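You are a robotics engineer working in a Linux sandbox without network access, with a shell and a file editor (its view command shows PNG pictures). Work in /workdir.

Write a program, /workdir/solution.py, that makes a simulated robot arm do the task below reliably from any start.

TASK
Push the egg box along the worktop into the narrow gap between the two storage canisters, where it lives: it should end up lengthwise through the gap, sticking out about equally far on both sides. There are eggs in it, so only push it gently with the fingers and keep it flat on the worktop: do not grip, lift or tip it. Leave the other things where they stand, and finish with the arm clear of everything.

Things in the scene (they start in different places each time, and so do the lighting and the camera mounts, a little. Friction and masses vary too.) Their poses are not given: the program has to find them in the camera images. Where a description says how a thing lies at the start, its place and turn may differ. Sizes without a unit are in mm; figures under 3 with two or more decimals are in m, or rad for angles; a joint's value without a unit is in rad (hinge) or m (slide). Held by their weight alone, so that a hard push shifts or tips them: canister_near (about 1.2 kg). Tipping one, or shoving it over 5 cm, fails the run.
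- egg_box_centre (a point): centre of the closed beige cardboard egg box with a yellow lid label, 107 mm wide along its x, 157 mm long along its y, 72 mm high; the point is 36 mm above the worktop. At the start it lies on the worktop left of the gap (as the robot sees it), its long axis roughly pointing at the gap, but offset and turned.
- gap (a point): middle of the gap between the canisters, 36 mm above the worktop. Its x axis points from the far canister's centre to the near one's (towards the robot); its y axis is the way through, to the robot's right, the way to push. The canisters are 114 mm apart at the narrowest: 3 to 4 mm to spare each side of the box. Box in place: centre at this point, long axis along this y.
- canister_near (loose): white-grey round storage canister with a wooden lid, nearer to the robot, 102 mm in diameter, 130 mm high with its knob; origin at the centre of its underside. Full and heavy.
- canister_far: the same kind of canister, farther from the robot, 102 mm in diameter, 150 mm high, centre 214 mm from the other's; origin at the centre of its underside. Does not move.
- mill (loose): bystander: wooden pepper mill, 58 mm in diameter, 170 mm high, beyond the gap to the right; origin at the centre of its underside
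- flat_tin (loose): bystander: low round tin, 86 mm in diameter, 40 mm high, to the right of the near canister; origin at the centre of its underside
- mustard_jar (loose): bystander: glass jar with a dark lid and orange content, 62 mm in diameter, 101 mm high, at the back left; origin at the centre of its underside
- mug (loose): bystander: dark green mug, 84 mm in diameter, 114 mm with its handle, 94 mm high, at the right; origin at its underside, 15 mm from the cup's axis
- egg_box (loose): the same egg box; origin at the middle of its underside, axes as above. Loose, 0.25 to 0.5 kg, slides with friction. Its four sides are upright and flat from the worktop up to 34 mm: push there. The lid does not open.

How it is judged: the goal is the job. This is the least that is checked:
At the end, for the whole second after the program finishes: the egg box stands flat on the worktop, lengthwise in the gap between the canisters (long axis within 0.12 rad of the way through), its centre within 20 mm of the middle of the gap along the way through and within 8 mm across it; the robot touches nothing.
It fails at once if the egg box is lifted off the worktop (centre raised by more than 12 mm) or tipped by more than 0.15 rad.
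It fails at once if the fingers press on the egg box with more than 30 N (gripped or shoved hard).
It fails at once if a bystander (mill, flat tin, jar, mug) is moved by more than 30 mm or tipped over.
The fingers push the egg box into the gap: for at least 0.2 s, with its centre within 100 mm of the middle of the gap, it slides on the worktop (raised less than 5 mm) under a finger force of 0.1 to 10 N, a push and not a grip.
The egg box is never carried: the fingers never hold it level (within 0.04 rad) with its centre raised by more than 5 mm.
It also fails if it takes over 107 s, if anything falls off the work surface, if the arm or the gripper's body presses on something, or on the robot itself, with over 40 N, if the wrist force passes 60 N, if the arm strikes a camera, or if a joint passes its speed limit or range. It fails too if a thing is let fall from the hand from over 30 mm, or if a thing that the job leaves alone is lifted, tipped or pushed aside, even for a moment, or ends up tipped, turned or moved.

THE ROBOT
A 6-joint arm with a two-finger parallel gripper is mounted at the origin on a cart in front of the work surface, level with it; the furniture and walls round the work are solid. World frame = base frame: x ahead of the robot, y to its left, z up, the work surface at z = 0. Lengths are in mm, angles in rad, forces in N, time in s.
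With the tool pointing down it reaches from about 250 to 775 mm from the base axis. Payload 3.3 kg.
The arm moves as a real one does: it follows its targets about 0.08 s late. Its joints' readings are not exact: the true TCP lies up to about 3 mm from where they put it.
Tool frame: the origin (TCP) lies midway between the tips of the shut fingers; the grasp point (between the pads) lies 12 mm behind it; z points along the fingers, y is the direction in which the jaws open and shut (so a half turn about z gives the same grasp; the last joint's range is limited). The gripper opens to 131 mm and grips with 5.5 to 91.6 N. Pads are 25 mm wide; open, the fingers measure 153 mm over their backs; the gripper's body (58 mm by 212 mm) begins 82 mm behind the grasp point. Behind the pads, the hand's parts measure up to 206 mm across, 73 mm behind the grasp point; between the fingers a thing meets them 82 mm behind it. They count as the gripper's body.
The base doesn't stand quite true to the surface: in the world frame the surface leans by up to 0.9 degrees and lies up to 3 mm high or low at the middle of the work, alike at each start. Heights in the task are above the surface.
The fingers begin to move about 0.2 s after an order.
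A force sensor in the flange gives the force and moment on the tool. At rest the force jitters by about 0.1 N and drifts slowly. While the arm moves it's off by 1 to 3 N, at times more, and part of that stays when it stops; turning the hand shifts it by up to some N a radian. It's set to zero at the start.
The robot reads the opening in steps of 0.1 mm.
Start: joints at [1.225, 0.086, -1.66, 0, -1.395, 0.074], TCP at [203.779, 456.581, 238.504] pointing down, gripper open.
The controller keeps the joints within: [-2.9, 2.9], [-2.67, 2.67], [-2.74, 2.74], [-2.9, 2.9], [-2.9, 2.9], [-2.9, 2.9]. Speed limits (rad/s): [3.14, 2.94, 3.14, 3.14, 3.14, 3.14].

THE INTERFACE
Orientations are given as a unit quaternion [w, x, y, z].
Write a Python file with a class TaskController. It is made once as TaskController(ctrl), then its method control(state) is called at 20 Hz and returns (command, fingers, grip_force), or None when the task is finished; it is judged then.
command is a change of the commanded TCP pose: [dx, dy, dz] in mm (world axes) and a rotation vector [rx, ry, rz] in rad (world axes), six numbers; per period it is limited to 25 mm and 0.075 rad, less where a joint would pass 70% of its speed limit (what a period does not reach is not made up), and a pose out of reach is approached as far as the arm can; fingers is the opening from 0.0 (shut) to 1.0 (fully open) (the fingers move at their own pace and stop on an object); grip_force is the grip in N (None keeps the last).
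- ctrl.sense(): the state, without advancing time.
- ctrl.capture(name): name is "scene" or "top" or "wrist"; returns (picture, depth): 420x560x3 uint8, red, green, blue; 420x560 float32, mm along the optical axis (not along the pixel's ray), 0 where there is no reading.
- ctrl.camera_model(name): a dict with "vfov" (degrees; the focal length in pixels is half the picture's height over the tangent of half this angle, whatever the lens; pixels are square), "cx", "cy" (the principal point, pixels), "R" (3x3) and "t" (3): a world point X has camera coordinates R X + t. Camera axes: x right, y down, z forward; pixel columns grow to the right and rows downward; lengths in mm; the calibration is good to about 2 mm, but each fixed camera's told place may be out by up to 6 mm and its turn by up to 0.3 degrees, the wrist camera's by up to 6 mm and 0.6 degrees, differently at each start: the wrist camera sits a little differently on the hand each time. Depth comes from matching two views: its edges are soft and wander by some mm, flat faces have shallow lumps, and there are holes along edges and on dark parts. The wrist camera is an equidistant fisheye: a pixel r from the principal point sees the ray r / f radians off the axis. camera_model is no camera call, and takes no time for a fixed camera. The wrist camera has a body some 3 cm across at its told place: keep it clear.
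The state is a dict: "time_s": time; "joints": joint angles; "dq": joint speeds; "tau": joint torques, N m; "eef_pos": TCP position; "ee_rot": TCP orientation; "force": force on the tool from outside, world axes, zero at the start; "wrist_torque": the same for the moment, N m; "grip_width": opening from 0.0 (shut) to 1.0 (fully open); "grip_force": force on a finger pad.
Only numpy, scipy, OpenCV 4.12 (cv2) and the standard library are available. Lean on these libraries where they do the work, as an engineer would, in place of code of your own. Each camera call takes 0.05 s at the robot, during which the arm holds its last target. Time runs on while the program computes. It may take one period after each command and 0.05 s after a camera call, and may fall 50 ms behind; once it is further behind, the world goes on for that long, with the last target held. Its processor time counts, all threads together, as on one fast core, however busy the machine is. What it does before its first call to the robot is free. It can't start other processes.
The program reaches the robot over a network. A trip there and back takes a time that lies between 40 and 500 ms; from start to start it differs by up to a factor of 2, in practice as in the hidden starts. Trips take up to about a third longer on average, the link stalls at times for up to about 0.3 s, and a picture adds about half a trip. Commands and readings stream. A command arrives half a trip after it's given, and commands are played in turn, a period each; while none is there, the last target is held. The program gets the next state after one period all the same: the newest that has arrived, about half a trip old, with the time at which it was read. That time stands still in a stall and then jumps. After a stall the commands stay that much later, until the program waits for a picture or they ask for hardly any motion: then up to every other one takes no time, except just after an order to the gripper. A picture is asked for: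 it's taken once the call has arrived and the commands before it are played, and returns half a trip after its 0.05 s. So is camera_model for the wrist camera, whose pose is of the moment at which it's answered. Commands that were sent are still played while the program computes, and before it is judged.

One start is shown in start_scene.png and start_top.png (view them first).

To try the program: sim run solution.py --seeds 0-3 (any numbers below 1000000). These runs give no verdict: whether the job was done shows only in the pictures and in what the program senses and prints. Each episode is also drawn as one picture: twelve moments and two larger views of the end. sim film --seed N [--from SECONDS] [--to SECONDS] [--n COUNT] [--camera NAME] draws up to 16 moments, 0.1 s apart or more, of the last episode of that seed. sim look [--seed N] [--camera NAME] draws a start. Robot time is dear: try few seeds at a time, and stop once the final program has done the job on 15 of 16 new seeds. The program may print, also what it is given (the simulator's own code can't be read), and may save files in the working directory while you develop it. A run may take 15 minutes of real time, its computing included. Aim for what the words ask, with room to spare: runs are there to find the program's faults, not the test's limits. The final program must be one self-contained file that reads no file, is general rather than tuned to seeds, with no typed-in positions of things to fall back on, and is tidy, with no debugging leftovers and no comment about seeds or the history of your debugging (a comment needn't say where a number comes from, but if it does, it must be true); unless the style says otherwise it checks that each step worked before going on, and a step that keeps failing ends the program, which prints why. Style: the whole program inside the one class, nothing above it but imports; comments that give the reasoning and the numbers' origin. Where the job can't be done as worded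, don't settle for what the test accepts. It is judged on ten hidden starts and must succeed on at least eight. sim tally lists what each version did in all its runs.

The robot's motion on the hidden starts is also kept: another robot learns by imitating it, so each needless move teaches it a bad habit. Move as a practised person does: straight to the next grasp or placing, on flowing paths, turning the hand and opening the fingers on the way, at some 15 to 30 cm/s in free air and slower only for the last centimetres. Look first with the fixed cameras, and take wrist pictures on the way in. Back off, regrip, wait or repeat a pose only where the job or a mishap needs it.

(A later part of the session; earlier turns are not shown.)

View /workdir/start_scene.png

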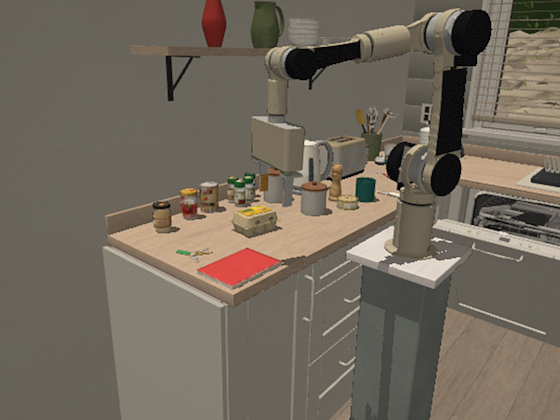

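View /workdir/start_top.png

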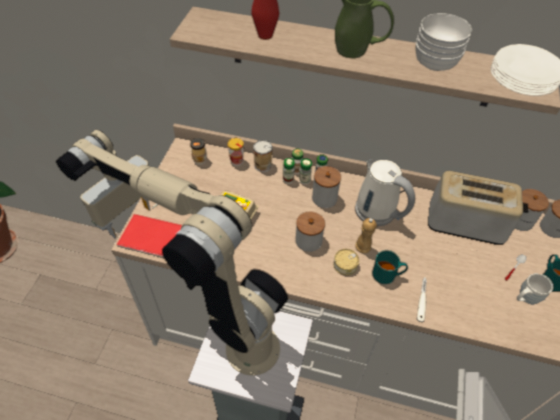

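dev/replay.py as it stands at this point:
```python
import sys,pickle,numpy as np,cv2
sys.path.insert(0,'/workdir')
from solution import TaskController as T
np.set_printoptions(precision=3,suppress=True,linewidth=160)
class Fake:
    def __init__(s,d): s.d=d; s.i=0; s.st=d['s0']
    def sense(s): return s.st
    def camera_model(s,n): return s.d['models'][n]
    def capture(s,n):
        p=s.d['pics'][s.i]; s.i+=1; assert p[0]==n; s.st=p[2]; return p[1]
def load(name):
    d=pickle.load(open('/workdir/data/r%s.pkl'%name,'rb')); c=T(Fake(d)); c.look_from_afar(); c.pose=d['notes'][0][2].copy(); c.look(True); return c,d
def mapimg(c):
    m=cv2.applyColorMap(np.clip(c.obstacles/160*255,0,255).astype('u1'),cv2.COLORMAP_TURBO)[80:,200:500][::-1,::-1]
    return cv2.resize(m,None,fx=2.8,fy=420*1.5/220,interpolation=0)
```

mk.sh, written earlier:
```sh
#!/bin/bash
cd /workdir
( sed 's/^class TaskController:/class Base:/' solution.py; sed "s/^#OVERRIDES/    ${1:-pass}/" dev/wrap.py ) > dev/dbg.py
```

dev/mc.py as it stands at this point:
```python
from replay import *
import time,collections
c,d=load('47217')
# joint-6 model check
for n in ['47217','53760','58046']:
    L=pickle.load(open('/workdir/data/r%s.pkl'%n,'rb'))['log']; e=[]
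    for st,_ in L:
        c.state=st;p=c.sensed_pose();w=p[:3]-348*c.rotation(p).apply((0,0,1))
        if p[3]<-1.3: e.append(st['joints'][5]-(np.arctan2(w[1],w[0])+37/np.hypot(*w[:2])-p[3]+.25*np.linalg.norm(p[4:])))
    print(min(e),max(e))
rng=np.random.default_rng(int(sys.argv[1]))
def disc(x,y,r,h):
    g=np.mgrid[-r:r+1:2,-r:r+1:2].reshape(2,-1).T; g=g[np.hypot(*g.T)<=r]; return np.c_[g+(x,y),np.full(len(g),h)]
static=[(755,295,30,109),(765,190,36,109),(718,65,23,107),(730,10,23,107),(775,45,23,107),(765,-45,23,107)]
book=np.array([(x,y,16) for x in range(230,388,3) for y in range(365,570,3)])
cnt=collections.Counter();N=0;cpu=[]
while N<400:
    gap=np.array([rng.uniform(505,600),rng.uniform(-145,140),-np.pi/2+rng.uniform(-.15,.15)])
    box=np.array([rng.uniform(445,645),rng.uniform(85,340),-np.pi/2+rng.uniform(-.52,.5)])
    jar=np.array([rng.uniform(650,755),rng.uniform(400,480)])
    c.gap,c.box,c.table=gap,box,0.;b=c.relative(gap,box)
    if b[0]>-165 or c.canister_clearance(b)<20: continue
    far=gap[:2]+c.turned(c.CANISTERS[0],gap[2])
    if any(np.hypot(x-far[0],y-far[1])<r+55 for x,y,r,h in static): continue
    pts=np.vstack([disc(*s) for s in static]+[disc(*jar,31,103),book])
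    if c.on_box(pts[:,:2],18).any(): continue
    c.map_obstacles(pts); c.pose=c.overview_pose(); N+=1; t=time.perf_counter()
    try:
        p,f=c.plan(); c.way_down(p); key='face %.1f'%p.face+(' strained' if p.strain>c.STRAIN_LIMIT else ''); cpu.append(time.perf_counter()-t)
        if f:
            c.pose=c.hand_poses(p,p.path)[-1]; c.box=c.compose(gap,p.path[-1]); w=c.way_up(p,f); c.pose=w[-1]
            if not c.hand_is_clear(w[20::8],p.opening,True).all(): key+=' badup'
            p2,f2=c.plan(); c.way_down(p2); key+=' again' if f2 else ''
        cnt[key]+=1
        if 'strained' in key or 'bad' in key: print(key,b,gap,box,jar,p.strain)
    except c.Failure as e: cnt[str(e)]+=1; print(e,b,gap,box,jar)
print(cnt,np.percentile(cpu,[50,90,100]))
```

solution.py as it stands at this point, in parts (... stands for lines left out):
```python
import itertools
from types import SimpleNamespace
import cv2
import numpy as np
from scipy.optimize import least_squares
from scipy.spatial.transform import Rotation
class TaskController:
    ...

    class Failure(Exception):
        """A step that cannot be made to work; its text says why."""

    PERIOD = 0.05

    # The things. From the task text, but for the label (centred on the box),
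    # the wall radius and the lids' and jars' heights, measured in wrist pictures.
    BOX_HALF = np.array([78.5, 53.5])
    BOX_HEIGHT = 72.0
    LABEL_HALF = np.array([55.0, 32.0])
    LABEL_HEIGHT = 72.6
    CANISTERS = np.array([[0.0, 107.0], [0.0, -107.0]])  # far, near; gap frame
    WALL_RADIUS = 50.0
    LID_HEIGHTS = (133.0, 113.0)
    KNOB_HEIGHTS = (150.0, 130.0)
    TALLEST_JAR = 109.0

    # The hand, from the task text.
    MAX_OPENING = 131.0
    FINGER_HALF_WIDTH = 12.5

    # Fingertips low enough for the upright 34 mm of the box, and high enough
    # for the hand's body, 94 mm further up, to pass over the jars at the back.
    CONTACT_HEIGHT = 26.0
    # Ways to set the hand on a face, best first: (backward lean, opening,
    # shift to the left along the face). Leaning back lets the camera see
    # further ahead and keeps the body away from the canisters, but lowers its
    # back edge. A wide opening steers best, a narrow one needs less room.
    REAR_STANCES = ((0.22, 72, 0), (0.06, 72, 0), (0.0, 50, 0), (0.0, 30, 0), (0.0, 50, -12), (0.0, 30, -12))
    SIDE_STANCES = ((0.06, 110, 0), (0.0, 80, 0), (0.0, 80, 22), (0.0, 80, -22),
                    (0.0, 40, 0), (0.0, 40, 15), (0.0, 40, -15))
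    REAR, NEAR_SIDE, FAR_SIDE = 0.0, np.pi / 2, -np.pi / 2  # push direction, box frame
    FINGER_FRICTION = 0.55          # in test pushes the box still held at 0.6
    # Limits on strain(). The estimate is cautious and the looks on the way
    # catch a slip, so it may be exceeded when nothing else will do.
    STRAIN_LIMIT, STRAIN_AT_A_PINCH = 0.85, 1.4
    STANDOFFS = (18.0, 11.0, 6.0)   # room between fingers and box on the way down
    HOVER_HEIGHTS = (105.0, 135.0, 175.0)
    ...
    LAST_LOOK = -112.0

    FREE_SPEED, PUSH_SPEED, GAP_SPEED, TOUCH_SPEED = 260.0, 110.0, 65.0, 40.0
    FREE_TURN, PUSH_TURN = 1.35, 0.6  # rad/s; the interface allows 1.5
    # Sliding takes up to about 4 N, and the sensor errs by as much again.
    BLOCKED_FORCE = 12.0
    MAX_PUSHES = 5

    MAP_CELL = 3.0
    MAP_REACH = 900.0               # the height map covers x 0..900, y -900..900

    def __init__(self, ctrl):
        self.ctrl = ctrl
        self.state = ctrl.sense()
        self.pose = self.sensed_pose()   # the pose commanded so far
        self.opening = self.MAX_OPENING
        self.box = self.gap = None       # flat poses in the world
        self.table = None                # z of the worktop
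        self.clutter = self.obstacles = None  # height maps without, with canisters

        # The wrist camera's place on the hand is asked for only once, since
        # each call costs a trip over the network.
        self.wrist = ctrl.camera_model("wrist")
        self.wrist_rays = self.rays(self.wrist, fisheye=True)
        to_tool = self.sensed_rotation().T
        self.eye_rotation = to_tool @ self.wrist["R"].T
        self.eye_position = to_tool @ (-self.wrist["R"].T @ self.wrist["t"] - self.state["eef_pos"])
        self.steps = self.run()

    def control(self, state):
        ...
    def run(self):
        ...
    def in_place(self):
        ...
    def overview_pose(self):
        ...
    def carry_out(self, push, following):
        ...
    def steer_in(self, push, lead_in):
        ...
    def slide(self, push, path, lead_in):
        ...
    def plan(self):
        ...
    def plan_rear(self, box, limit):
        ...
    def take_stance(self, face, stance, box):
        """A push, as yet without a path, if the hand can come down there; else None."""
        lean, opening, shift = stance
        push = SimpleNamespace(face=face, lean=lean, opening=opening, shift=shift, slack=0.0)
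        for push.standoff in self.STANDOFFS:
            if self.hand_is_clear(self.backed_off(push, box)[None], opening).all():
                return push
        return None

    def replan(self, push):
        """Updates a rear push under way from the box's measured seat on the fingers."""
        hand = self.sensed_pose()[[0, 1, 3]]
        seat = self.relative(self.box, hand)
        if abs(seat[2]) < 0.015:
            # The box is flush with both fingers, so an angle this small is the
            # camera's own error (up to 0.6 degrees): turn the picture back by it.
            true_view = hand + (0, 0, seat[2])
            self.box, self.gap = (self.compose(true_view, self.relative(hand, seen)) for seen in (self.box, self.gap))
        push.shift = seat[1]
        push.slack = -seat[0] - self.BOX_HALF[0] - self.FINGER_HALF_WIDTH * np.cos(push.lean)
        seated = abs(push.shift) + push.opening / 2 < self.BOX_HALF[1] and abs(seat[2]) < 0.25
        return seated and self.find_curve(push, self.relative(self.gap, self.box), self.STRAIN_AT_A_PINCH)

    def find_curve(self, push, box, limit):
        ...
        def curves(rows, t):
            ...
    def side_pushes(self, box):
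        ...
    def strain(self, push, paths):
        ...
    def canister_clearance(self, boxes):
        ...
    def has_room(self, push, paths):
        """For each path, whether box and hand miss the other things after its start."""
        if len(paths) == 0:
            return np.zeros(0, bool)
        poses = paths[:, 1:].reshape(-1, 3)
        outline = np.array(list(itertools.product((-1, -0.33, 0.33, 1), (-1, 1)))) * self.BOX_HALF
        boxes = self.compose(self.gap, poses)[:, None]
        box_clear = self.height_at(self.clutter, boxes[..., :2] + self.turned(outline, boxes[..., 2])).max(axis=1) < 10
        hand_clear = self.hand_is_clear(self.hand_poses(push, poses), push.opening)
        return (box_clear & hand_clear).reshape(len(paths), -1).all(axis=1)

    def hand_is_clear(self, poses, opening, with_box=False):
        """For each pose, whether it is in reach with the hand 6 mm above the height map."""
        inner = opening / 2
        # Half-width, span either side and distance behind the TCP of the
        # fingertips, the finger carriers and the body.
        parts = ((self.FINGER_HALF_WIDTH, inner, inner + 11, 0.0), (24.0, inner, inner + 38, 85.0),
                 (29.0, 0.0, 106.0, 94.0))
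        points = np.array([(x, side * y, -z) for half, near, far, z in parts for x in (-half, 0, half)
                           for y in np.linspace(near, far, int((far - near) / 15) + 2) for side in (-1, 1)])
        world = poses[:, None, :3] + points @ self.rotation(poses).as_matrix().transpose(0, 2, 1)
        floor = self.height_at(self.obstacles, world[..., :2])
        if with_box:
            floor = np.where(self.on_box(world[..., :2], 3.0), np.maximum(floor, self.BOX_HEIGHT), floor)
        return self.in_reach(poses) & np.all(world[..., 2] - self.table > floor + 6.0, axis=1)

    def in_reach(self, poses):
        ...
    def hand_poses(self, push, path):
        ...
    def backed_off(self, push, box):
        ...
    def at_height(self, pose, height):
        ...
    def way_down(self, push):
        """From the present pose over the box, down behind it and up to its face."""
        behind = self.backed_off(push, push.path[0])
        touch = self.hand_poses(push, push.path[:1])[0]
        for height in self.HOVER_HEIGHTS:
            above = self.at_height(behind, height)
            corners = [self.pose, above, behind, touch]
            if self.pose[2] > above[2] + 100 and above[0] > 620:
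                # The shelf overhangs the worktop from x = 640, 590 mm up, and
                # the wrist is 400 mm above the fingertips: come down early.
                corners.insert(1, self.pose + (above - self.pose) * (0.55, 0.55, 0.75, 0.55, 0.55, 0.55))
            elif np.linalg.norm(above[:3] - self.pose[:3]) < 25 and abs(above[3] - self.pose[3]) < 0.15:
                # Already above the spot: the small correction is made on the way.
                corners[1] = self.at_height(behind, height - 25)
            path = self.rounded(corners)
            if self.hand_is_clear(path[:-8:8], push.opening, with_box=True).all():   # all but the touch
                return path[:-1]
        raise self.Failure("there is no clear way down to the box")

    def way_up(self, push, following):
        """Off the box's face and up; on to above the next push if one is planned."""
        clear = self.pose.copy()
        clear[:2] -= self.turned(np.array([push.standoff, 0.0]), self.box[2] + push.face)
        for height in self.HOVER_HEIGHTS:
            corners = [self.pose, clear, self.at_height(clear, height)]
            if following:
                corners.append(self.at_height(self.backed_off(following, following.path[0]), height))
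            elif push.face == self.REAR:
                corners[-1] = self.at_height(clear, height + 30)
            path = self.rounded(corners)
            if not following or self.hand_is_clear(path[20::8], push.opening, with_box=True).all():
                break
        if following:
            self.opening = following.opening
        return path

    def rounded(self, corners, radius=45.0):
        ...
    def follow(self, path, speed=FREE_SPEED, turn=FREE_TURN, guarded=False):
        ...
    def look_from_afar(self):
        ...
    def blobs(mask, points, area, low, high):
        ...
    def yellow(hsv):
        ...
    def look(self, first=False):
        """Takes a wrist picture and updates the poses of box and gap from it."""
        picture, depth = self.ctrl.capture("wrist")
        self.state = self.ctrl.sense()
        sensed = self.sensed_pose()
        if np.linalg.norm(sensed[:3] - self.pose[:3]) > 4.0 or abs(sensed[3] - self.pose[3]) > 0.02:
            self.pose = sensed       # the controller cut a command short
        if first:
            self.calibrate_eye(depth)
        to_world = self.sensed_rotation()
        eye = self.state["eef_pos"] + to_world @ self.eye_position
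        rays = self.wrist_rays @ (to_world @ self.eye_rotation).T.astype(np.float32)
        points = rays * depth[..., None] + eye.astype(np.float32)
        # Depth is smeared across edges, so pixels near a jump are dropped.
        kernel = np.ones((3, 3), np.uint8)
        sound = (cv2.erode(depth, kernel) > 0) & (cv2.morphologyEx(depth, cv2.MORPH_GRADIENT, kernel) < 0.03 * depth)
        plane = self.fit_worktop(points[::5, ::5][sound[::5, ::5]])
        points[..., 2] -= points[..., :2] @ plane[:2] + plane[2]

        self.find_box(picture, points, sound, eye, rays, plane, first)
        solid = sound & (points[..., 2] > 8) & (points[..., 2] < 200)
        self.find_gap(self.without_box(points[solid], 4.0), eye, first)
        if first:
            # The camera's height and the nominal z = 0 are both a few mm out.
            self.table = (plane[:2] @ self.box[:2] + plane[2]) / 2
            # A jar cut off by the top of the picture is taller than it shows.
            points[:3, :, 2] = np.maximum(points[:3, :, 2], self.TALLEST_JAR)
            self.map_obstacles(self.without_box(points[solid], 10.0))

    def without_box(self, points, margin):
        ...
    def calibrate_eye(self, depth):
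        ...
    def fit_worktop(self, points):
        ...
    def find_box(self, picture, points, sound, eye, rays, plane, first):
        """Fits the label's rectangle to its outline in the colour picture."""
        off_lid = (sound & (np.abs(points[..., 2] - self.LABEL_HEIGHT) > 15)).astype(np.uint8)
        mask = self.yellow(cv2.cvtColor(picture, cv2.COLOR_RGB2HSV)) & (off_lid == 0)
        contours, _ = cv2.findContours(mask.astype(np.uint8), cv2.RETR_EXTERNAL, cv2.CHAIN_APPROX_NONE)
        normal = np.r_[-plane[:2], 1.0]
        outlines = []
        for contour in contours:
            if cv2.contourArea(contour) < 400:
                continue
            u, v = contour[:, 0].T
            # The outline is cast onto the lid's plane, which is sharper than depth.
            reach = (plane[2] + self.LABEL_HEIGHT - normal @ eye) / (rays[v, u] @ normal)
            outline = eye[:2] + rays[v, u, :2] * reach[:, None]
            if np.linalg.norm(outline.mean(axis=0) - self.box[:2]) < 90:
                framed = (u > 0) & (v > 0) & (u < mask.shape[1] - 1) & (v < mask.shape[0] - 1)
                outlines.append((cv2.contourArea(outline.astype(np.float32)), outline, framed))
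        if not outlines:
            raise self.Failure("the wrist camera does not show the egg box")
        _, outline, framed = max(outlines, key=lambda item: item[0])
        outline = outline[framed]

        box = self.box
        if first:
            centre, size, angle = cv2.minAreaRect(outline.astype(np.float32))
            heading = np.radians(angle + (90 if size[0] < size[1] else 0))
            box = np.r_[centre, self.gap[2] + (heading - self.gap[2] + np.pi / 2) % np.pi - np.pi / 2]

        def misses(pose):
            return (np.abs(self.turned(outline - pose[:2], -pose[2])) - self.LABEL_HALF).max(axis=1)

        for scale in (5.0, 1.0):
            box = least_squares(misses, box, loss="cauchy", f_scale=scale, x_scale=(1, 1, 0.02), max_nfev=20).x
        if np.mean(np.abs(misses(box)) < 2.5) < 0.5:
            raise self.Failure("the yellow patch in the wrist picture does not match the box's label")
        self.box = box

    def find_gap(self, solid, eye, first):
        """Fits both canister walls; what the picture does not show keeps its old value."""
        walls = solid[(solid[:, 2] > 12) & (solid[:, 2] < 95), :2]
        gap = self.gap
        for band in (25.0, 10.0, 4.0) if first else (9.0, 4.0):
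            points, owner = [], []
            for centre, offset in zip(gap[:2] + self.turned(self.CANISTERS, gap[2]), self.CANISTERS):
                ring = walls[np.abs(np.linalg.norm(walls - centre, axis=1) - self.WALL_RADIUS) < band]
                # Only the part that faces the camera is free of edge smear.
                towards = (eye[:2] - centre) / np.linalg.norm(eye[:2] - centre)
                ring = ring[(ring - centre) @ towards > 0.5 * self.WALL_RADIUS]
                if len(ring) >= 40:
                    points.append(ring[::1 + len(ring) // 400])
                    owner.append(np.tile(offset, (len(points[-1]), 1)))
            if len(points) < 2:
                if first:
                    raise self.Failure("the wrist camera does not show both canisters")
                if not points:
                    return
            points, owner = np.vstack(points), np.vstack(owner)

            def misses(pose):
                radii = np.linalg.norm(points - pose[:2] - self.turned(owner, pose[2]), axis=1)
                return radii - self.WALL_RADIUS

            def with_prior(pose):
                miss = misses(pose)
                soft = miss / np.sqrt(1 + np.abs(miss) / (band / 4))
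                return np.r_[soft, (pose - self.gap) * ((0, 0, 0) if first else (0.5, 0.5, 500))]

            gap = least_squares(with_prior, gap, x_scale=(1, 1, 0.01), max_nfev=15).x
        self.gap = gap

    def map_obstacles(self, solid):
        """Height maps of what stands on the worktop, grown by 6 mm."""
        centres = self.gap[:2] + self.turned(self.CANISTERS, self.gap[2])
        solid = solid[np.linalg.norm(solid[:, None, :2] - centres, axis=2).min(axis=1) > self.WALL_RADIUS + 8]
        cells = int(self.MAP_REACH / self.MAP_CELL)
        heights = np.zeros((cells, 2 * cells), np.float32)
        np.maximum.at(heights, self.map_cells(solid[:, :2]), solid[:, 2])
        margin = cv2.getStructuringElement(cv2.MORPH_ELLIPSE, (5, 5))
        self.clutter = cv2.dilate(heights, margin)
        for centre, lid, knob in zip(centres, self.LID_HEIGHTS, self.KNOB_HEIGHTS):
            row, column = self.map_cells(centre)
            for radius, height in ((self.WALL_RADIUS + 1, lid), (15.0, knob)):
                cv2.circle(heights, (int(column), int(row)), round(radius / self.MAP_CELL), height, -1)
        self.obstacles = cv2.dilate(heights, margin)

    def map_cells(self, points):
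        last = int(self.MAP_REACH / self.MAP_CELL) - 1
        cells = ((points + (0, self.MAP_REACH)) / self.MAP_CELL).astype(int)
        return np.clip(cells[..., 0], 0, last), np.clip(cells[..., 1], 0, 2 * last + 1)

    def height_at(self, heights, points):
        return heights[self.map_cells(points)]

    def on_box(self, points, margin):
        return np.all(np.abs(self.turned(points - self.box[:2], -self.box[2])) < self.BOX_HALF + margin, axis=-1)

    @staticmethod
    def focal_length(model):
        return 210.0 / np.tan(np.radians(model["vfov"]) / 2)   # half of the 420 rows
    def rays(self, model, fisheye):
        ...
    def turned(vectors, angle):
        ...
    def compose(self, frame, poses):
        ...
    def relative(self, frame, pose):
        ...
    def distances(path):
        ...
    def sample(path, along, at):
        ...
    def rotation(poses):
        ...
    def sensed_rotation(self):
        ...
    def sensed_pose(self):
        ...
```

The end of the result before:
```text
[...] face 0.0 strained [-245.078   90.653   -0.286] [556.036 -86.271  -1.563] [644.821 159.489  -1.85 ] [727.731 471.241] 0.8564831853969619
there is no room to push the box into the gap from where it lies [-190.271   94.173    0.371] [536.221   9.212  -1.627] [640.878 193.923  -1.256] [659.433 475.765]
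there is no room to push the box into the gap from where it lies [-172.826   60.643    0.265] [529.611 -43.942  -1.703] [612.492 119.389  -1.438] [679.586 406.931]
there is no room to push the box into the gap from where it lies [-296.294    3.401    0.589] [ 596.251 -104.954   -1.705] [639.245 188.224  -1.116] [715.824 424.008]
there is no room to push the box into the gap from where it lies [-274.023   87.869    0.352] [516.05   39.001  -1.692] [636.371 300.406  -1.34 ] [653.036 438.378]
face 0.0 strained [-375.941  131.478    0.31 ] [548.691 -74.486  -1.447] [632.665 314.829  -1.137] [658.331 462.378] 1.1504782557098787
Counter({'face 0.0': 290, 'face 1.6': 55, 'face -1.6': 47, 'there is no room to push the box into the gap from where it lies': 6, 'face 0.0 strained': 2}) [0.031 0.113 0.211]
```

```bash
cd /workdir/dev; cat > mc2.py <<'E'
exec(open('mc.py').read().split('cnt=collections')[0])
import itertools
for gap,box,jar in [([543.923,-14.929,-1.681],[639.354,294.996,-1.878],[717.716,408.418]),([528.629,-89.386,-1.587],[589.579,93.676,-1.363],[683.211,428.912]),([536.221,9.212,-1.627],[640.878,193.923,-1.256],[659.433,475.765]),([529.611,-43.942,-1.703],[612.492,119.389,-1.438],[679.586,406.931]),([596.251,-104.954,-1.705],[639.245,188.224,-1.116],[715.824,424.008]),([516.05,39.001,-1.692],[636.371,300.406,-1.34],[653.036,438.378])]:
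    c.gap,c.box,c.table=np.array(gap),np.array(box),0.;b=c.relative(c.gap,c.box)
    c.map_obstacles(np.vstack([disc(*s) for s in static]+[disc(*jar,31,103),book]))
    print(b,[[int(c.take_stance(f,s,b) is not None) for s in S] for f,S in ((0,c.REAR_STANCES),(c.NEAR_SIDE,c.SIDE_STANCES),(c.FAR_SIDE,c.SIDE_STANCES))])
    L=list(c.side_pushes(b)); print('  ',len(L),[(p.path[-1].round(1).tolist(),c.plan_rear(p.path[-1],.64) is not None) for p in L[:3]],sum(c.plan_rear(p.path[-1],.64) is not None for p in L))
E
OMP_NUM_THREADS=1 python mc2.py 0; cd ..; dev/mk.sh; sim run dev/dbg.py --seeds 2-3
```

```text
-0.012618393840191366 0.06114501336348743
-0.033020059982617145 0.01585844217238508
-0.001403918875374055 0.00027187307064258093
[-318.54    60.766   -0.197] [[0, 0, 0, 0, 0, 0], [1, 1, 1, 1, 1, 1, 1], [0, 0, 0, 0, 0, 0, 0]]
   0 [] 0
[-184.026   57.976    0.224] [[1, 1, 1, 1, 1, 1], [1, 1, 1, 1, 1, 1, 1], [0, 0, 0, 0, 0, 0, 0]]
   0 [] 0
[-190.298   94.116    0.371] [[1, 1, 1, 1, 1, 1], [1, 1, 1, 0, 1, 1, 1], [0, 0, 0, 0, 0, 0, 0]]
   0 [] 0
[-172.831   60.628    0.265] [[1, 1, 1, 1, 1, 1], [1, 1, 1, 1, 1, 1, 1], [0, 0, 0, 0, 0, 0, 0]]
   0 [] 0
[-296.294    3.38     0.589] [[1, 1, 1, 1, 1, 1], [1, 1, 1, 1, 1, 1, 1], [0, 0, 0, 0, 0, 0, 0]]
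   0 [] 0
[-274.035   87.833    0.352] [[0, 0, 0, 0, 0, 1], [1, 1, 1, 1, 1, 1, 1], [0, 0, 0, 0, 0, 0, 0]]
   0 [] 0
seed 2: ran (13.02 s, 0.76 s of it while the program computed)
  peaks (forces smoothed over 0.04 s; joint_speed as a share of its limit): {'wrist_N': 3.52, 'joint_speed': 0.38}
  printed:
    t 3.0 look z=280 box/gap [-328.699   62.73    -0.228] dbox [ 1.818  4.694 -0.245] dgap [ 3.498  1.668 -0.016] lag 0.8 cpu 0.30
       gap [512.484 -34.335  -1.669] eye [ 5.756 -0.44   0.   ] table -1.5
       plan face 0.0 lean 0.06 open 72 shift 0 standoff 11 strain 0.27 to [0. 0. 0.] cpu 0.02
    t 8.3 look z=24 box/gap [-108.989   -2.881   -0.006] dbox [ 1.078 -2.764 -0.006] dgap [-1.933  0.116 -0.   ] lag 0.7 cpu 0.10
       seat [-92.345   2.541   0.005] track [-0.274  0.294 -0.001]
       replan True 0.74
    t 11.5 look z=133 box/gap [ 0.678 -1.365 -0.004] dbox [-1.469 -2.595 -0.004] dgap [-2.147 -1.23  -0.   ] lag 1.5 cpu 0.30
    The box is in the gap: +0.7 mm along, -1.4 mm across, turned -0.004 rad.
    file 46235 force span low [3.457 3.125 3.425]
seed 3: ran (16.06 s, 0.41 s of it while the program computed)
  peaks (forces smoothed over 0.04 s; joint_speed as a share of its limit): {'wrist_N': 2.87, 'joint_speed': 0.49}
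  printed:
    t 3.0 look z=280 box/gap [-264.853 -129.628   -0.342] dbox [-25.477   1.458  -0.36 ] dgap [-1.435  1.582 -0.018] lag 0.9 cpu 0.32
       gap [ 588.1   -127.648   -1.56 ] eye [0.939 0.345 0.   ] table 1.1
       plan face 1.6 lean 0.06 open 110 shift 0 standoff 18 strain 0.31 to [-244.853    0.       0.   ] cpu 0.10
       plan face 0.0 lean 0.06 open 72 shift 0 standoff 18 strain 0.00 to [0. 0. 0.] cpu 0.10
    t 8.5 look z=106 box/gap [-242.78     0.396   -0.009] dbox [ 2.073  0.396 -0.009] dgap [0. 0. 0.] lag 1.3 cpu 0.12
       plan face 0.0 lean 0.06 open 72 shift 0 standoff 18 strain 0.01 to [0. 0. 0.] cpu 0.06
    t 11.3 look z=26 box/gap [-110.65     0.272   -0.003] dbox [1.395 1.002 0.   ] dgap [0.046 1.126 0.004] lag 0.5 cpu 0.25
       seat [-92.295  -0.814  -0.001] track [ 0.078  0.158 -0.   ]
       replan True 0.03
    t 14.7 look z=136 box/gap [ 0.224 -1.816  0.   ] dbox [-2.118 -0.996 -0.   ] dgap [-2.342  0.82  -0.   ] lag 1.3 cpu 0.05
    The box is in the gap: +0.2 mm along, -1.8 mm across, turned +0.000 rad.
    file 56902 force span low [5.194 4.722 5.148]
seed 2 drawn, picture: /workdir/pics/film_15_2.png
seed 3 drawn, picture: /workdir/pics/film_15_3.png
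2 run
```

```bash
cd /workdir/dev; cat > v13.py <<'E'
from replay import *
from scipy.optimize import least_squares
def lidcheck(n):
    c,d=load(n); keep={}
    fb=c.find_box
    def f(*a): keep['a']=a; fb(*a)
    c.find_box=f; k=len(d['notes'])-1; c.ctrl.i=len(d['pics'])-1
    c.box,c.gap,c.pose=[a.copy() for a in d['notes'][k]]; c.look()
    pic,pts,sound,eye,rays,pl,_=keep['a']; hsv=cv2.cvtColor(pic,cv2.COLOR_RGB2HSV); cs=[];info=[]
    for cen,h in zip(c.gap[:2]+c.turned(c.CANISTERS,c.gap[2]),c.LID_HEIGHTS):
        nrm=np.r_[-pl[:2],1]; xy=eye[:2]+rays[...,:2]*((pl[2]+h-3-nrm@eye)/(rays@nrm))[...,None]
        rr=np.linalg.norm(xy-cen,axis=2); t=(cen-eye[:2])/np.linalg.norm(cen-eye[:2])
        S=hsv[...,1].astype(float); thr=(np.median(S[rr<45])+np.median(S[(rr>55)&(rr<60)&((xy-cen)@t>0)]))/2
        m=((S>thr)&(hsv[...,0]<16)&(rr<57)).astype('u1'); con=max(cv2.findContours(m,0,1)[0],key=len)[:,0]; p=xy[con[:,1],con[:,0]]; p=p[((p-cen)@t>-12)&(con[:,1]>0)]
        s=least_squares(lambda x:np.linalg.norm(p-x[:2],axis=1)-x[2],[*cen,50],loss='cauchy',f_scale=.5); cs.append(s.x[:2]); info.append(s.x[2])
    g=np.r_[(cs[0]+cs[1])/2,np.arctan2(*(cs[0]-cs[1])[::-1])-np.pi/2]
    print(n,'walls',c.relative(c.gap,c.box),'lids',c.relative(g,c.box),'sep %.1f'%np.linalg.norm(cs[0]-cs[1]),np.array(info))
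for n in sys.argv[1:]: lidcheck(n)
E
python v13.py 52981 47217 46235 56902
```

```text
52981 walls [-0.564 -0.551 -0.001] lids [ 0.182 -0.719 -0.001] sep 209.6 [49.212 49.335]
47217 walls [-0.589 -0.372  0.002] lids [ 0.08  -1.262  0.001] sep 212.8 [49.865 49.792]
46235 walls [ 0.678 -1.365 -0.004] lids [ 0.965 -2.382 -0.   ] sep 213.7 [50.35  50.142]
56902 walls [ 0.224 -1.816  0.   ] lids [-0.189 -2.238 -0.001] sep 212.3 [49.838 49.807]
```

```bash
cd /workdir; python - <<'E'
s=open('solution.py').read()
def rep(a,b):
    global s
    assert s.count(a)==1,(s.count(a),a); s=s.replace(a,b)
rep("(0.0, 40, 0), (0.0, 40, 15), (0.0, 40, -15))","(0.0, 40, 0), (0.0, 40, 15), (0.0, 40, -15), (-0.15, 80, 0), (-0.15, 40, 0))")
rep("# back edge. A wide opening steers best, a narrow one needs less room.","# back edge; leaning forward takes the hand away from jars behind it.\n    # A wide opening steers best, a narrow one needs less room.")
rep("""        points[..., 2] -= points[..., :2] @ plane[:2] + plane[2]
""","""        # From here on a point is its foot on the worktop and its height above it.
        points[..., 2] -= points[..., :2] @ plane[:2] + plane[2]
        points[..., :2] += points[..., 2:] * plane[:2]
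""")
rep("outline = eye[:2] + rays[v, u, :2] * reach[:, None]","outline = eye[:2] + rays[v, u, :2] * reach[:, None] + self.LABEL_HEIGHT * plane[:2]")
open('solution.py','w').write(s)
E
dev/mk.sh; (cd dev; OMP_NUM_THREADS=1 python mc.py 0); sim run dev/dbg.py --seeds 48,73,75,20
```

```text
-0.012618393840191366 0.06114501336348743
-0.033020059982617145 0.01585844217238508
-0.001403918875374055 0.00027187307064258093
there is no room to push the box into the gap from where it lies [-318.52    60.874   -0.197] [543.923 -14.929  -1.681] [639.354 294.996  -1.878] [717.716 408.418]
face 0.0 strained [-245.078   90.653   -0.286] [556.036 -86.271  -1.563] [644.821 159.489  -1.85 ] [727.731 471.241] 0.8564831853969619
there is no room to push the box into the gap from where it lies [-190.271   94.173    0.371] [536.221   9.212  -1.627] [640.878 193.923  -1.256] [659.433 475.765]
there is no room to push the box into the gap from where it lies [-296.294    3.401    0.589] [ 596.251 -104.954   -1.705] [639.245 188.224  -1.116] [715.824 424.008]
there is no room to push the box into the gap from where it lies [-274.023   87.869    0.352] [516.05   39.001  -1.692] [636.371 300.406  -1.34 ] [653.036 438.378]
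Counter({'face 0.0': 290, 'face 1.6': 55, 'face -1.6': 50, 'there is no room to push the box into the gap from where it lies': 4, 'face 0.0 strained': 1}) [0.019 0.079 0.135]
seed 48: ran (13.67 s, 0.57 s of it while the program computed)
  peaks (forces smoothed over 0.04 s; joint_speed as a share of its limit): {'wrist_N': 3.43, 'joint_speed': 0.38}
  printed:
    t 3.0 look z=280 box/gap [-374.219  111.119    0.075] dbox [-3.376 11.607  0.058] dgap [-5.513  1.881 -0.017] lag 1.9 cpu 0.07
       gap [538.781 -88.896  -1.543] eye [-4.227  4.018  0.   ] table -0.3
       plan face 0.0 lean 0.06 open 72 shift 0 standoff 18 strain 0.74 to [0. 0. 0.] cpu 0.02
    t 7.0 look z=25 box/gap [-243.511   57.652   -0.295] dbox [ 1.529 -4.918 -0.005] dgap [0. 0. 0.] lag 1.1 cpu 0.04
       seat [-92.756   4.291   0.003] track [-0.229 -0.185 -0.002]
       replan True 0.44
    t 9.2 look z=25 box/gap [-112.513    2.841   -0.008] dbox [-0.537  0.018 -0.003] dgap [-0.013 -2.322  0.004] lag 0.4 cpu 0.06
       seat [-92.574   4.17    0.003] track [-0.341  0.192  0.   ]
       replan True 0.43
    t 12.3 look z=135 box/gap [-0.408 -1.031  0.001] dbox [-0.566 -1.274 -0.001] dgap [-0.156 -0.244 -0.002] lag 1.4 cpu 0.05
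    The box is in the gap: -0.4 mm along, -1.0 mm across, turned +0.001 rad.
    file 50981 force span low [3.343 4.181 5.813]
seed 73: ran (4.53 s, 0.26 s of it while the program computed)
  peaks (forces smoothed over 0.04 s; joint_speed as a share of its limit): {'wrist_N': 3.35, 'joint_speed': 0.18}
  printed:
    t 3.0 look z=280 box/gap [-193.949  105.951   -0.573] dbox [-2.889  4.879 -0.61 ] dgap [-8.08   6.43  -0.037] lag 2.0 cpu 0.45
       gap [ 527.26  -109.156   -1.467] eye [-1.199  2.258  0.   ] table 0.8
       plan face -1.6 lean 0.06 open 110 shift 0 standoff 18 strain 0.50 to [-223.949    0.       0.   ] cpu 0.06
       plan face 0.0 lean 0.22 open 72 shift 0 standoff 18 strain 0.00 to [0. 0. 0.] cpu 0.06
    Stopped: there is no clear way down to the box.
    file 75983 force span low None
seed 75: ran (12.79 s, 0.27 s of it while the program computed)
  peaks (forces smoothed over 0.04 s; joint_speed as a share of its limit): {'wrist_N': 3.46, 'joint_speed': 0.4}
  printed:
    t 2.5 look z=280 box/gap [-419.482   61.118    0.373] dbox [ 9.086 12.274  0.347] dgap [ 6.794  3.442 -0.026] lag 1.3 cpu 0.45
       gap [536.905 -98.585  -1.539] eye [5.139 3.28  0.   ] table -0.1
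       plan face 0.0 lean 0.22 open 72 shift 0 standoff 18 strain 0.49 to [0. 0. 0.] cpu 0.02
    t 8.3 look z=23 box/gap [-111.717   -2.209   -0.007] dbox [ 0.892 -0.828 -0.005] dgap [0.604 1.621 0.002] lag 0.4 cpu 0.05
       seat [-91.605   0.662   0.004] track [-0.01   0.292 -0.001]
       replan True 0.52
    t 11.4 look z=135 box/gap [ 0.072 -1.23  -0.003] dbox [-1.43  -1.834 -0.001] dgap [-1.505 -0.604  0.002] lag 1.2 cpu 0.05
    The box is in the gap: +0.1 mm along, -1.2 mm across, turned -0.003 rad.
    file 59445 force span low [2.69  3.802 4.647]
seed 20: ran (15.6 s, 0.38 s of it while the program computed)
  peaks (forces smoothed over 0.04 s; joint_speed as a share of its limit): {'wrist_N': 3.35, 'joint_speed': 0.54}
  printed:
    t 3.4 look z=280 box/gap [-185.108 -110.401    0.14 ] dbox [-42.868  -9.518   0.108] dgap [-4.252 -1.682 -0.032] lag 0.6 cpu 0.07
       gap [517.695 -63.245  -1.569] eye [1.285 0.135 0.   ] table 0.8
       plan face 1.6 lean 0.06 open 110 shift 0 standoff 18 strain 0.15 to [-195.108    0.       0.   ] cpu 0.08
       plan face 0.0 lean 0.22 open 72 shift 0 standoff 18 strain 0.00 to [0. 0. 0.] cpu 0.08
    t 8.6 look z=106 box/gap [-193.095    3.344   -0.002] dbox [ 1.528 -1.17  -0.002] dgap [-0.485 -4.524 -0.   ] lag 1.9 cpu 0.05
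       plan face 0.0 lean 0.22 open 72 shift 0 standoff 18 strain 0.10 to [0. 0. 0.] cpu 0.02
    t 11.0 look z=24 box/gap [-113.151   -3.404    0.   ] dbox [0.078 1.825 0.002] dgap [1.223 5.392 0.001] lag 0.6 cpu 0.06
       seat [-90.769  -1.469  -0.002] track [ 0.01   0.207 -0.   ]
       replan True 0.69
    t 14.2 look z=136 box/gap [ 0.246 -0.356  0.004] dbox [-1.977 -0.952  0.003] dgap [-2.222 -0.595 -0.002] lag 1.3 cpu 0.05
    The box is in the gap: +0.2 mm along, -0.4 mm across, turned +0.004 rad.
    file 59643 force span low [4.558 6.862 4.187]
seed 20 drawn, picture: /workdir/pics/film_19_20.png
seed 48 drawn, picture: /workdir/pics/film_19_48.png
seed 73 drawn, picture: /workdir/pics/film_19_73.png
seed 75 drawn, picture: /workdir/pics/film_19_75.png
4 run
```

```bash
cd /workdir/dev; python v11.py 59643 50981; python v13.py 50981 59445 59643; cat > v14.py <<'E'
from replay import *
c,d=load('75983'); p,f=c.plan()
o=c.hand_is_clear
def h(poses,op,with_box=False):
    r=o(poses,op,with_box)
    print(len(r),poses[~r],c.in_reach(poses).all(),o(poses,op).all()); return r
c.hand_is_clear=h
print(c.box)
try: c.way_down(p)
except Exception as e: print(e)
c,d=load('59643'); cv2.imwrite('b.png',np.hstack([d['pics'][k][1][0][...,::-1] for k in (2,3)]))
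E
python v14.py
```

View /workdir/dev/b.png

```text
59643
  z 106 [-193.095    3.344   -0.002] [(136, [0.0, -0.9])]
  z 24 [-113.151   -3.404    0.   ] [(3249, [-0.1, 0.2]), (3407, [-0.0, -0.1])]
  z 136 [ 0.246 -0.356  0.004] [(170, [-0.5, 0.6]), (1227, [-0.2, -0.2])]
50981
  z 25 [-243.511   57.652   -0.295] []
  z 25 [-112.513    2.841   -0.008] [(615, [-0.0, -0.8]), (1267, [0.2, 0.9])]
  z 135 [-0.408 -1.031  0.001] [(79, [-0.2, 0.3]), (592, [-0.4, -0.2])]
50981 walls [-0.408 -1.031  0.001] lids [ 0.852 -2.345 -0.   ] sep 212.2 [49.95  49.845]
59445 walls [ 0.072 -1.23  -0.003] lids [ 0.612 -2.482 -0.   ] sep 211.1 [49.558 49.608]
59643 walls [ 0.246 -0.356  0.004] lids [-0.082 -1.73   0.   ] sep 213.1 [50.191 50.005]
[612.455  94.764  -2.039]
50 [[685.753  57.662  44.717  -0.469   0.027   0.054]
 [683.736  58.683  37.065  -0.469   0.027   0.054]
 [680.04   60.554  30.293  -0.469   0.027   0.054]] True False
51 [[684.556  58.268  41.27   -0.469   0.027   0.054]
 [681.903  59.61   33.877  -0.469   0.027   0.054]] True False
54 [[685.424  57.828  45.177  -0.469   0.027   0.054]
 [683.434  58.836  37.505  -0.469   0.027   0.054]
 [679.875  60.637  30.622  -0.469   0.027   0.054]] True False
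there is no clear way down to the box
```

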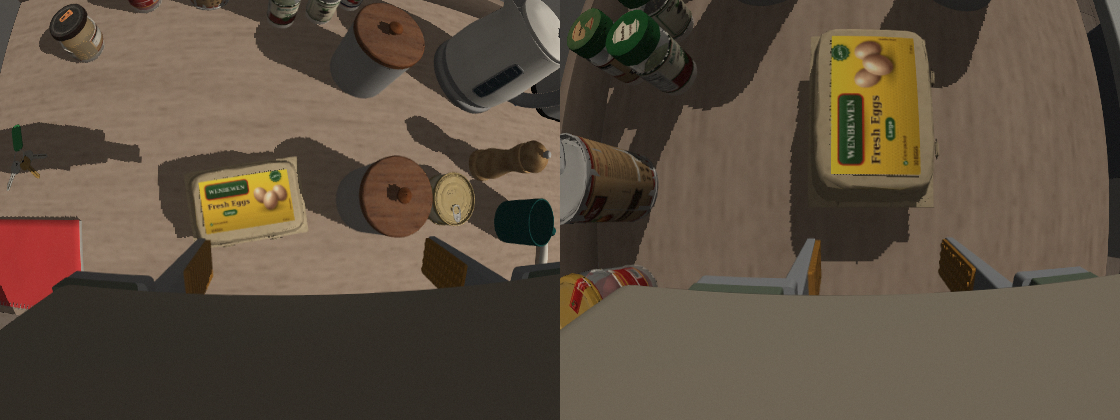

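```bash
cd /workdir; python - <<'E'
s=open('solution.py').read()
def rep(a,b):
    global s
    assert s.count(a)==1,(s.count(a),a); s=s.replace(a,b)
rep("""    MAP_CELL = 3.0
""","""    # Room kept round other things: when choosing a push, and when correcting
    # one under way (less, so that a small correction does not rule it out).
    MARGIN, MARGIN_UNDER_WAY = 6.0, 3.0
    MAP_CELL = 3.0
""")
rep("self.clutter = self.obstacles = None  # height maps without, with canisters","self.clutter = None              # margin -> height map of the other things")
rep("""shift=shift, slack=0.0)
        for push.standoff in self.STANDOFFS:
            if self.hand_is_clear(self.backed_off(push, box)[None], opening).all():
""","""shift=shift, slack=0.0, margin=self.MARGIN)
        touch = self.hand_poses(push, box[None])[0]
        for push.standoff in self.STANDOFFS:
            if self.hand_is_clear(push, np.linspace(self.backed_off(push, box), touch, 5)).all():
""")
rep("        push.shift = seat[1]\n","        push.margin = self.MARGIN_UNDER_WAY\n        push.shift = seat[1]\n")
rep("""        box_clear = self.height_at(self.clutter, boxes[..., :2] + self.turned(outline, boxes[..., 2])).max(axis=1) < 10
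        hand_clear = self.hand_is_clear(self.hand_poses(push, poses), push.opening)
""","""        cells = self.map_cells(boxes[..., :2] + self.turned(outline, boxes[..., 2]))
        box_clear = ~self.clutter[push.margin][cells].any(axis=1)
        hand_clear = self.hand_is_clear(push, self.hand_poses(push, poses))
""")
rep("def hand_is_clear(self, poses, opening, with_box=False):","def hand_is_clear(self, push, poses, with_box=False):")
rep('whether it is in reach with the hand 6 mm above the height map."""\n        inner = opening / 2','whether it is in reach and the hand\'s underside clears everything."""\n        inner = push.opening / 2')
rep("""        floor = self.height_at(self.obstacles, world[..., :2])
""","""        floor = self.clutter[push.margin][self.map_cells(world[..., :2])]
        for centre, lid, knob in zip(self.canister_centres(self.gap), self.LID_HEIGHTS, self.KNOB_HEIGHTS):
            distance = np.hypot(world[..., 0] - centre[0], world[..., 1] - centre[1]) - push.margin
            floor = np.maximum(floor, np.where(distance < self.KNOB_RADIUS, knob, lid * (distance < self.LID_RADIUS)))
""")
rep("floor + 6.0, axis=1)","floor + push.margin, axis=1)")
rep("    WALL_RADIUS = 50.0\n","    WALL_RADIUS, LID_RADIUS, KNOB_RADIUS = 50.0, 51.0, 15.0\n")
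rep("the wall radius and the lids' and jars' heights, measured in wrist pictures.","wall, knob, lid heights and jars, which were measured in wrist pictures.")
rep("""            if self.hand_is_clear(path[:-8:8], push.opening, with_box=True).all():   # all but the touch
""","""            # The lower part was checked when the stance was chosen.
            if self.hand_is_clear(push, path[path[:, 2] > self.table + self.BOX_HEIGHT][::6], with_box=True).all():
""")
rep("self.hand_is_clear(path[20::8], push.opening, with_box=True).all():","self.hand_is_clear(push, path[path[:, 2] > self.table + self.BOX_HEIGHT][::6],\n                                                   with_box=True).all():")
a=s.index("    def find_gap(");b=s.index("    def map_cells(")
s=s[:a]+'''    def find_gap(self, solid, eye, first):
        """Fits both canister walls; what the picture hardly shows keeps its old value."""
        walls = solid[(solid[:, 2] > 12) & (solid[:, 2] < 95), :2]
        # The old value counts as good to 2 mm and 0.005 rad; the fixed cameras' not at all.
        trust = np.zeros(3) if first else 1 / np.array([2.0, 2.0, 0.005])
        gap = self.gap
        for band in (25.0, 10.0, 4.0) if first else (9.0, 4.0):
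            seen = []
            for centre, offset in zip(self.canister_centres(gap), self.CANISTERS):
                ring = walls[np.abs(np.linalg.norm(walls - centre, axis=1) - self.WALL_RADIUS) < band]
                # Only the part that faces the camera is free of edge smear.
                towards = (eye[:2] - centre) / np.linalg.norm(eye[:2] - centre)
                ring = ring[(ring - centre) @ towards > 0.5 * self.WALL_RADIUS]
                if len(ring) >= 40:
                    # Depth errs in lumps, so some 60 pixels count as one reading.
                    stride = 1 + len(ring) // 400
                    seen.append((ring[::stride], offset, np.sqrt(stride / 60)))
            if first and len(seen) < 2:
                raise self.Failure("the wrist camera does not show both canisters")

            def misses(pose):
                parts = [(pose - self.gap) * trust]
                for points, offset, weight in seen:
                    miss = np.linalg.norm(points - pose[:2] - self.turned(offset, pose[2]), axis=1) - self.WALL_RADIUS
                    parts.append(weight * miss / np.sqrt(1 + np.abs(miss) / (band / 4)))
                return np.concatenate(parts)

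            gap = least_squares(misses, gap, x_scale=(1, 1, 0.01), max_nfev=15).x
        self.gap = gap

    def canister_centres(self, gap):
        return gap[:2] + self.turned(self.CANISTERS, gap[2])

    def map_clutter(self, solid):
        """Height maps of the things other than box and canisters, grown by each margin."""
        to_canister = np.linalg.norm(solid[:, None, :2] - self.canister_centres(self.gap), axis=2).min(axis=1)
        solid = solid[to_canister > self.WALL_RADIUS + 8]
        cells = int(self.MAP_REACH / self.MAP_CELL)
        heights = np.zeros((cells, 2 * cells), np.float32)
        np.maximum.at(heights, self.map_cells(solid[:, :2]), solid[:, 2])
        self.clutter = {}
        for margin in (self.MARGIN, self.MARGIN_UNDER_WAY):
            size = 2 * round(margin / self.MAP_CELL) + 1
            self.clutter[margin] = cv2.dilate(heights, cv2.getStructuringElement(cv2.MORPH_ELLIPSE, (size, size)))

'''+s[b:]
rep("self.map_obstacles(","self.map_clutter(")
rep("""    def height_at(self, heights, points):
        return heights[self.map_cells(points)]

""","")
open('solution.py','w').write(s)
E
sed -i 's/map_obstacles/map_clutter/; s/c.hand_is_clear(w\[20::8\],p.opening,True)/c.hand_is_clear(p,w[20::8],True)/' dev/mc.py; sed -i 's/c.obstacles/c.clutter[6]/' dev/replay.py
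dev/mk.sh; (cd dev; OMP_NUM_THREADS=1 python mc.py 0;python v11.py 59643 50981)
for off in 0 5; do cp dev/dbg.py dev/fr$off.py; cat >> dev/fr$off.py <<E
    def steer_in(s,push,lead):
        OFF=$off
        push.path[:,1]+=OFF*np.linspace(0,3,len(push.path)).clip(0,1)
        yield from s.slide(push,push.path[push.path[:,0]<=-112],lead); s.look(); s.replan(push)
        P=push.path.copy(); b=P[0]
        P[:,1]=b[1]+(OFF-b[1])*np.clip((P[:,0]-b[0])/20,0,1); P[:,2]=b[2]*np.clip(1-(P[:,0]-b[0])/20,0,1)
        for lo,hi in ((-200,-80),(-80,-55),(-55,-25),(-25,1)):
            yield from s.slide(push,P[(P[:,0]>lo)&(P[:,0]<=hi)],None)
            g,b=s.gap.copy(),s.box.copy(); s.look()
            print('      clearances',[round(float(np.linalg.norm(np.maximum(abs(s.turned(c-s.box[:2],-s.box[2]))-s.BOX_HALF,0))-50),2) for c in s.canister_centres(s.gap)])
            s.gap,s.box=g,b
E
done; sim run dev/fr0.py --seeds 18; sim run dev/fr5.py --seeds 16
```

```text
-0.012618393840191366 0.06114501336348743
-0.033020059982617145 0.01585844217238508
-0.001403918875374055 0.00027187307064258093
there is no room to push the box into the gap from where it lies [-318.52    60.874   -0.197] [543.923 -14.929  -1.681] [639.354 294.996  -1.878] [717.716 408.418]
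face 0.0 strained [-245.078   90.653   -0.286] [556.036 -86.271  -1.563] [644.821 159.489  -1.85 ] [727.731 471.241] 0.8564831853969619
there is no room to push the box into the gap from where it lies [-190.271   94.173    0.371] [536.221   9.212  -1.627] [640.878 193.923  -1.256] [659.433 475.765]
there is no room to push the box into the gap from where it lies [-296.294    3.401    0.589] [ 596.251 -104.954   -1.705] [639.245 188.224  -1.116] [715.824 424.008]
there is no room to push the box into the gap from where it lies [-274.023   87.869    0.352] [516.05   39.001  -1.692] [636.371 300.406  -1.34 ] [653.036 438.378]
Counter({'face 0.0': 290, 'face 1.6': 55, 'face -1.6': 50, 'there is no room to push the box into the gap from where it lies': 4, 'face 0.0 strained': 1}) [0.023 0.088 0.155]
59643
  z 106 [-193.127   -0.845   -0.002] [(136, [0.0, -5.1])]
  z 24 [-113.138   -3.237    0.001] [(3249, [-0.1, 0.4]), (3407, [0.0, 0.1])]
  z 136 [ 0.123 -0.416  0.004] [(170, [-0.6, 0.5]), (1227, [-0.4, -0.2])]
50981
  z 25 [-243.511   57.652   -0.295] []
  z 25 [-112.612    2.113   -0.007] [(615, [-0.1, -1.5]), (1266, [0.2, 0.3])]
  z 135 [-0.32  -1.074 -0.001] [(79, [0.1, 0.2]), (592, [-0.5, -0.3])]
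seed 18: ran (13.82 s, 0.11 s of it while the program computed)
  peaks (forces smoothed over 0.04 s; joint_speed as a share of its limit): {'wrist_N': 2.32, 'joint_speed': 0.44}
  printed:
    t 2.7 look z=280 box/gap [-311.881  -35.66     0.198] dbox [3.259 4.493 0.18 ] dgap [ 4.268  4.57  -0.018] lag 0.5 cpu 0.08
       gap [560.47  -97.109  -1.675] eye [ 4.753 -0.348  0.   ] table 2.7
       plan face 0.0 lean 0.22 open 72 shift 0 standoff 18 strain 0.11 to [0. 0. 0.] cpu 0.02
    t 7.3 look z=26 box/gap [-112.689   -2.389   -0.01 ] dbox [-0.297  0.322 -0.007] dgap [0.383 3.098 0.003] lag 0.6 cpu 0.06
       seat [-90.436  -1.058   0.006] track [-0.039 -0.112 -0.001]
       replan True 0.57
    t 8.4 look z=26 box/gap [-79.752  -0.168   0.001] dbox [ 0.112 -0.72  -0.006] dgap [-0.137 -1.129 -0.007] lag 0.5 cpu 0.06
       seat [-90.417  -0.862   0.006] track [ 0.127  0.047 -0.001]
          clearances [3.61, 3.42]
    t 9.3 look z=26 box/gap [-54.759  -0.443  -0.002] dbox [ 0.195 -0.732 -0.008] dgap [-0.043 -0.629 -0.006] lag 0.5 cpu 0.07
       seat [-90.533  -0.972   0.007] track [ 0.093  0.077 -0.001]
          clearances [4.04, 2.96]
    t 10.4 look z=26 box/gap [-25.927  -0.836  -0.003] dbox [ 0.241 -0.741 -0.007] dgap [ 0.171 -0.005 -0.004] lag 0.5 cpu 0.10
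       seat [-90.457  -0.922   0.006] track [ 0.216  0.043 -0.001]
          clearances [4.42, 2.58]
    t 11.4 look z=26 box/gap [ 0.035 -1.046 -0.003] dbox [ 0.228 -0.716 -0.006] dgap [ 0.197  0.33  -0.004] lag 0.5 cpu 0.06
       seat [-90.509  -0.877   0.006] track [ 0.151  0.046 -0.001]
          clearances [4.55, 2.45]
    t 12.5 look z=138 box/gap [-0.092 -1.384 -0.008] dbox [-1.36  -2.164 -0.009] dgap [-1.266 -0.78  -0.002] lag 1.4 cpu 0.05
    The box is in the gap: -0.1 mm along, -1.4 mm across, turned -0.008 rad.
    file 48401 force span low [2.444 3.557 4.411]
seed 18 drawn, picture: /workdir/pics/film_20_18.png
1 run
seed 16: ran (14.71 s, 0.26 s of it while the program computed)
  peaks (forces smoothed over 0.04 s; joint_speed as a share of its limit): {'wrist_N': 3.5, 'joint_speed': 0.44}
  printed:
    t 2.8 look z=280 box/gap [-299.136   11.507    0.305] dbox [-1.278  8.385  0.266] dgap [-3.951  0.658 -0.039] lag 1.2 cpu 0.11
       gap [544.638 -68.469  -1.619] eye [4.773 1.329 0.   ] table 0.4
       plan face 0.0 lean 0.22 open 72 shift 0 standoff 18 strain 0.46 to [0. 0. 0.] cpu 0.02
    t 7.3 look z=24 box/gap [-110.594    2.184   -0.011] dbox [ 0.112 -0.983 -0.005] dgap [-1.282  2.56   0.007] lag 0.6 cpu 0.11
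       seat [-90.846   0.968   0.004] track [-0.031  0.404 -0.001]
       replan True 0.21
    t 8.6 look z=24 box/gap [-79.485   3.876  -0.008] dbox [ 0.365 -0.825 -0.01 ] dgap [-0.158  0.128 -0.002] lag 0.5 cpu 0.12
       seat [-91.156   0.875   0.01 ] track [ 0.07   0.033 -0.   ]
          clearances [0.28, 6.75]
    t 9.8 look z=24 box/gap [-54.231   3.72   -0.007] dbox [ 0.516 -0.893 -0.009] dgap [-0.261  0.282 -0.002] lag 0.5 cpu 0.08
       seat [-91.125   1.118   0.008] track [ 0.251  0.09  -0.001]
          clearances [0.17, 6.83]
    t 10.9 look z=24 box/gap [-25.172   3.643  -0.006] dbox [ 0.43  -0.811 -0.009] dgap [-0.408  0.475 -0.003] lag 0.5 cpu 0.08
       seat [-91.092   1.04    0.008] track [ 0.197  0.062 -0.001]
          clearances [0.01, 6.99]
    t 12.1 look z=24 box/gap [ 0.896  3.526 -0.002] dbox [ 0.307 -0.712 -0.005] dgap [-0.598  0.764 -0.003] lag 0.5 cpu 0.06
       seat [-90.971   1.284   0.005] track [ 0.19   0.067 -0.001]
          clearances [-0.03, 7.03]
    t 13.3 look z=135 box/gap [ 0.904  3.524 -0.005] dbox [-1.34  -2.252 -0.007] dgap [-2.25  -0.774 -0.002] lag 1.1 cpu 0.21
    The box is in the gap: +0.9 mm along, +3.5 mm across, turned -0.005 rad.
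    file 58659 force span low [4.069 4.376 3.627]
seed 16 drawn, picture: /workdir/pics/film_21_16.png
1 run
```

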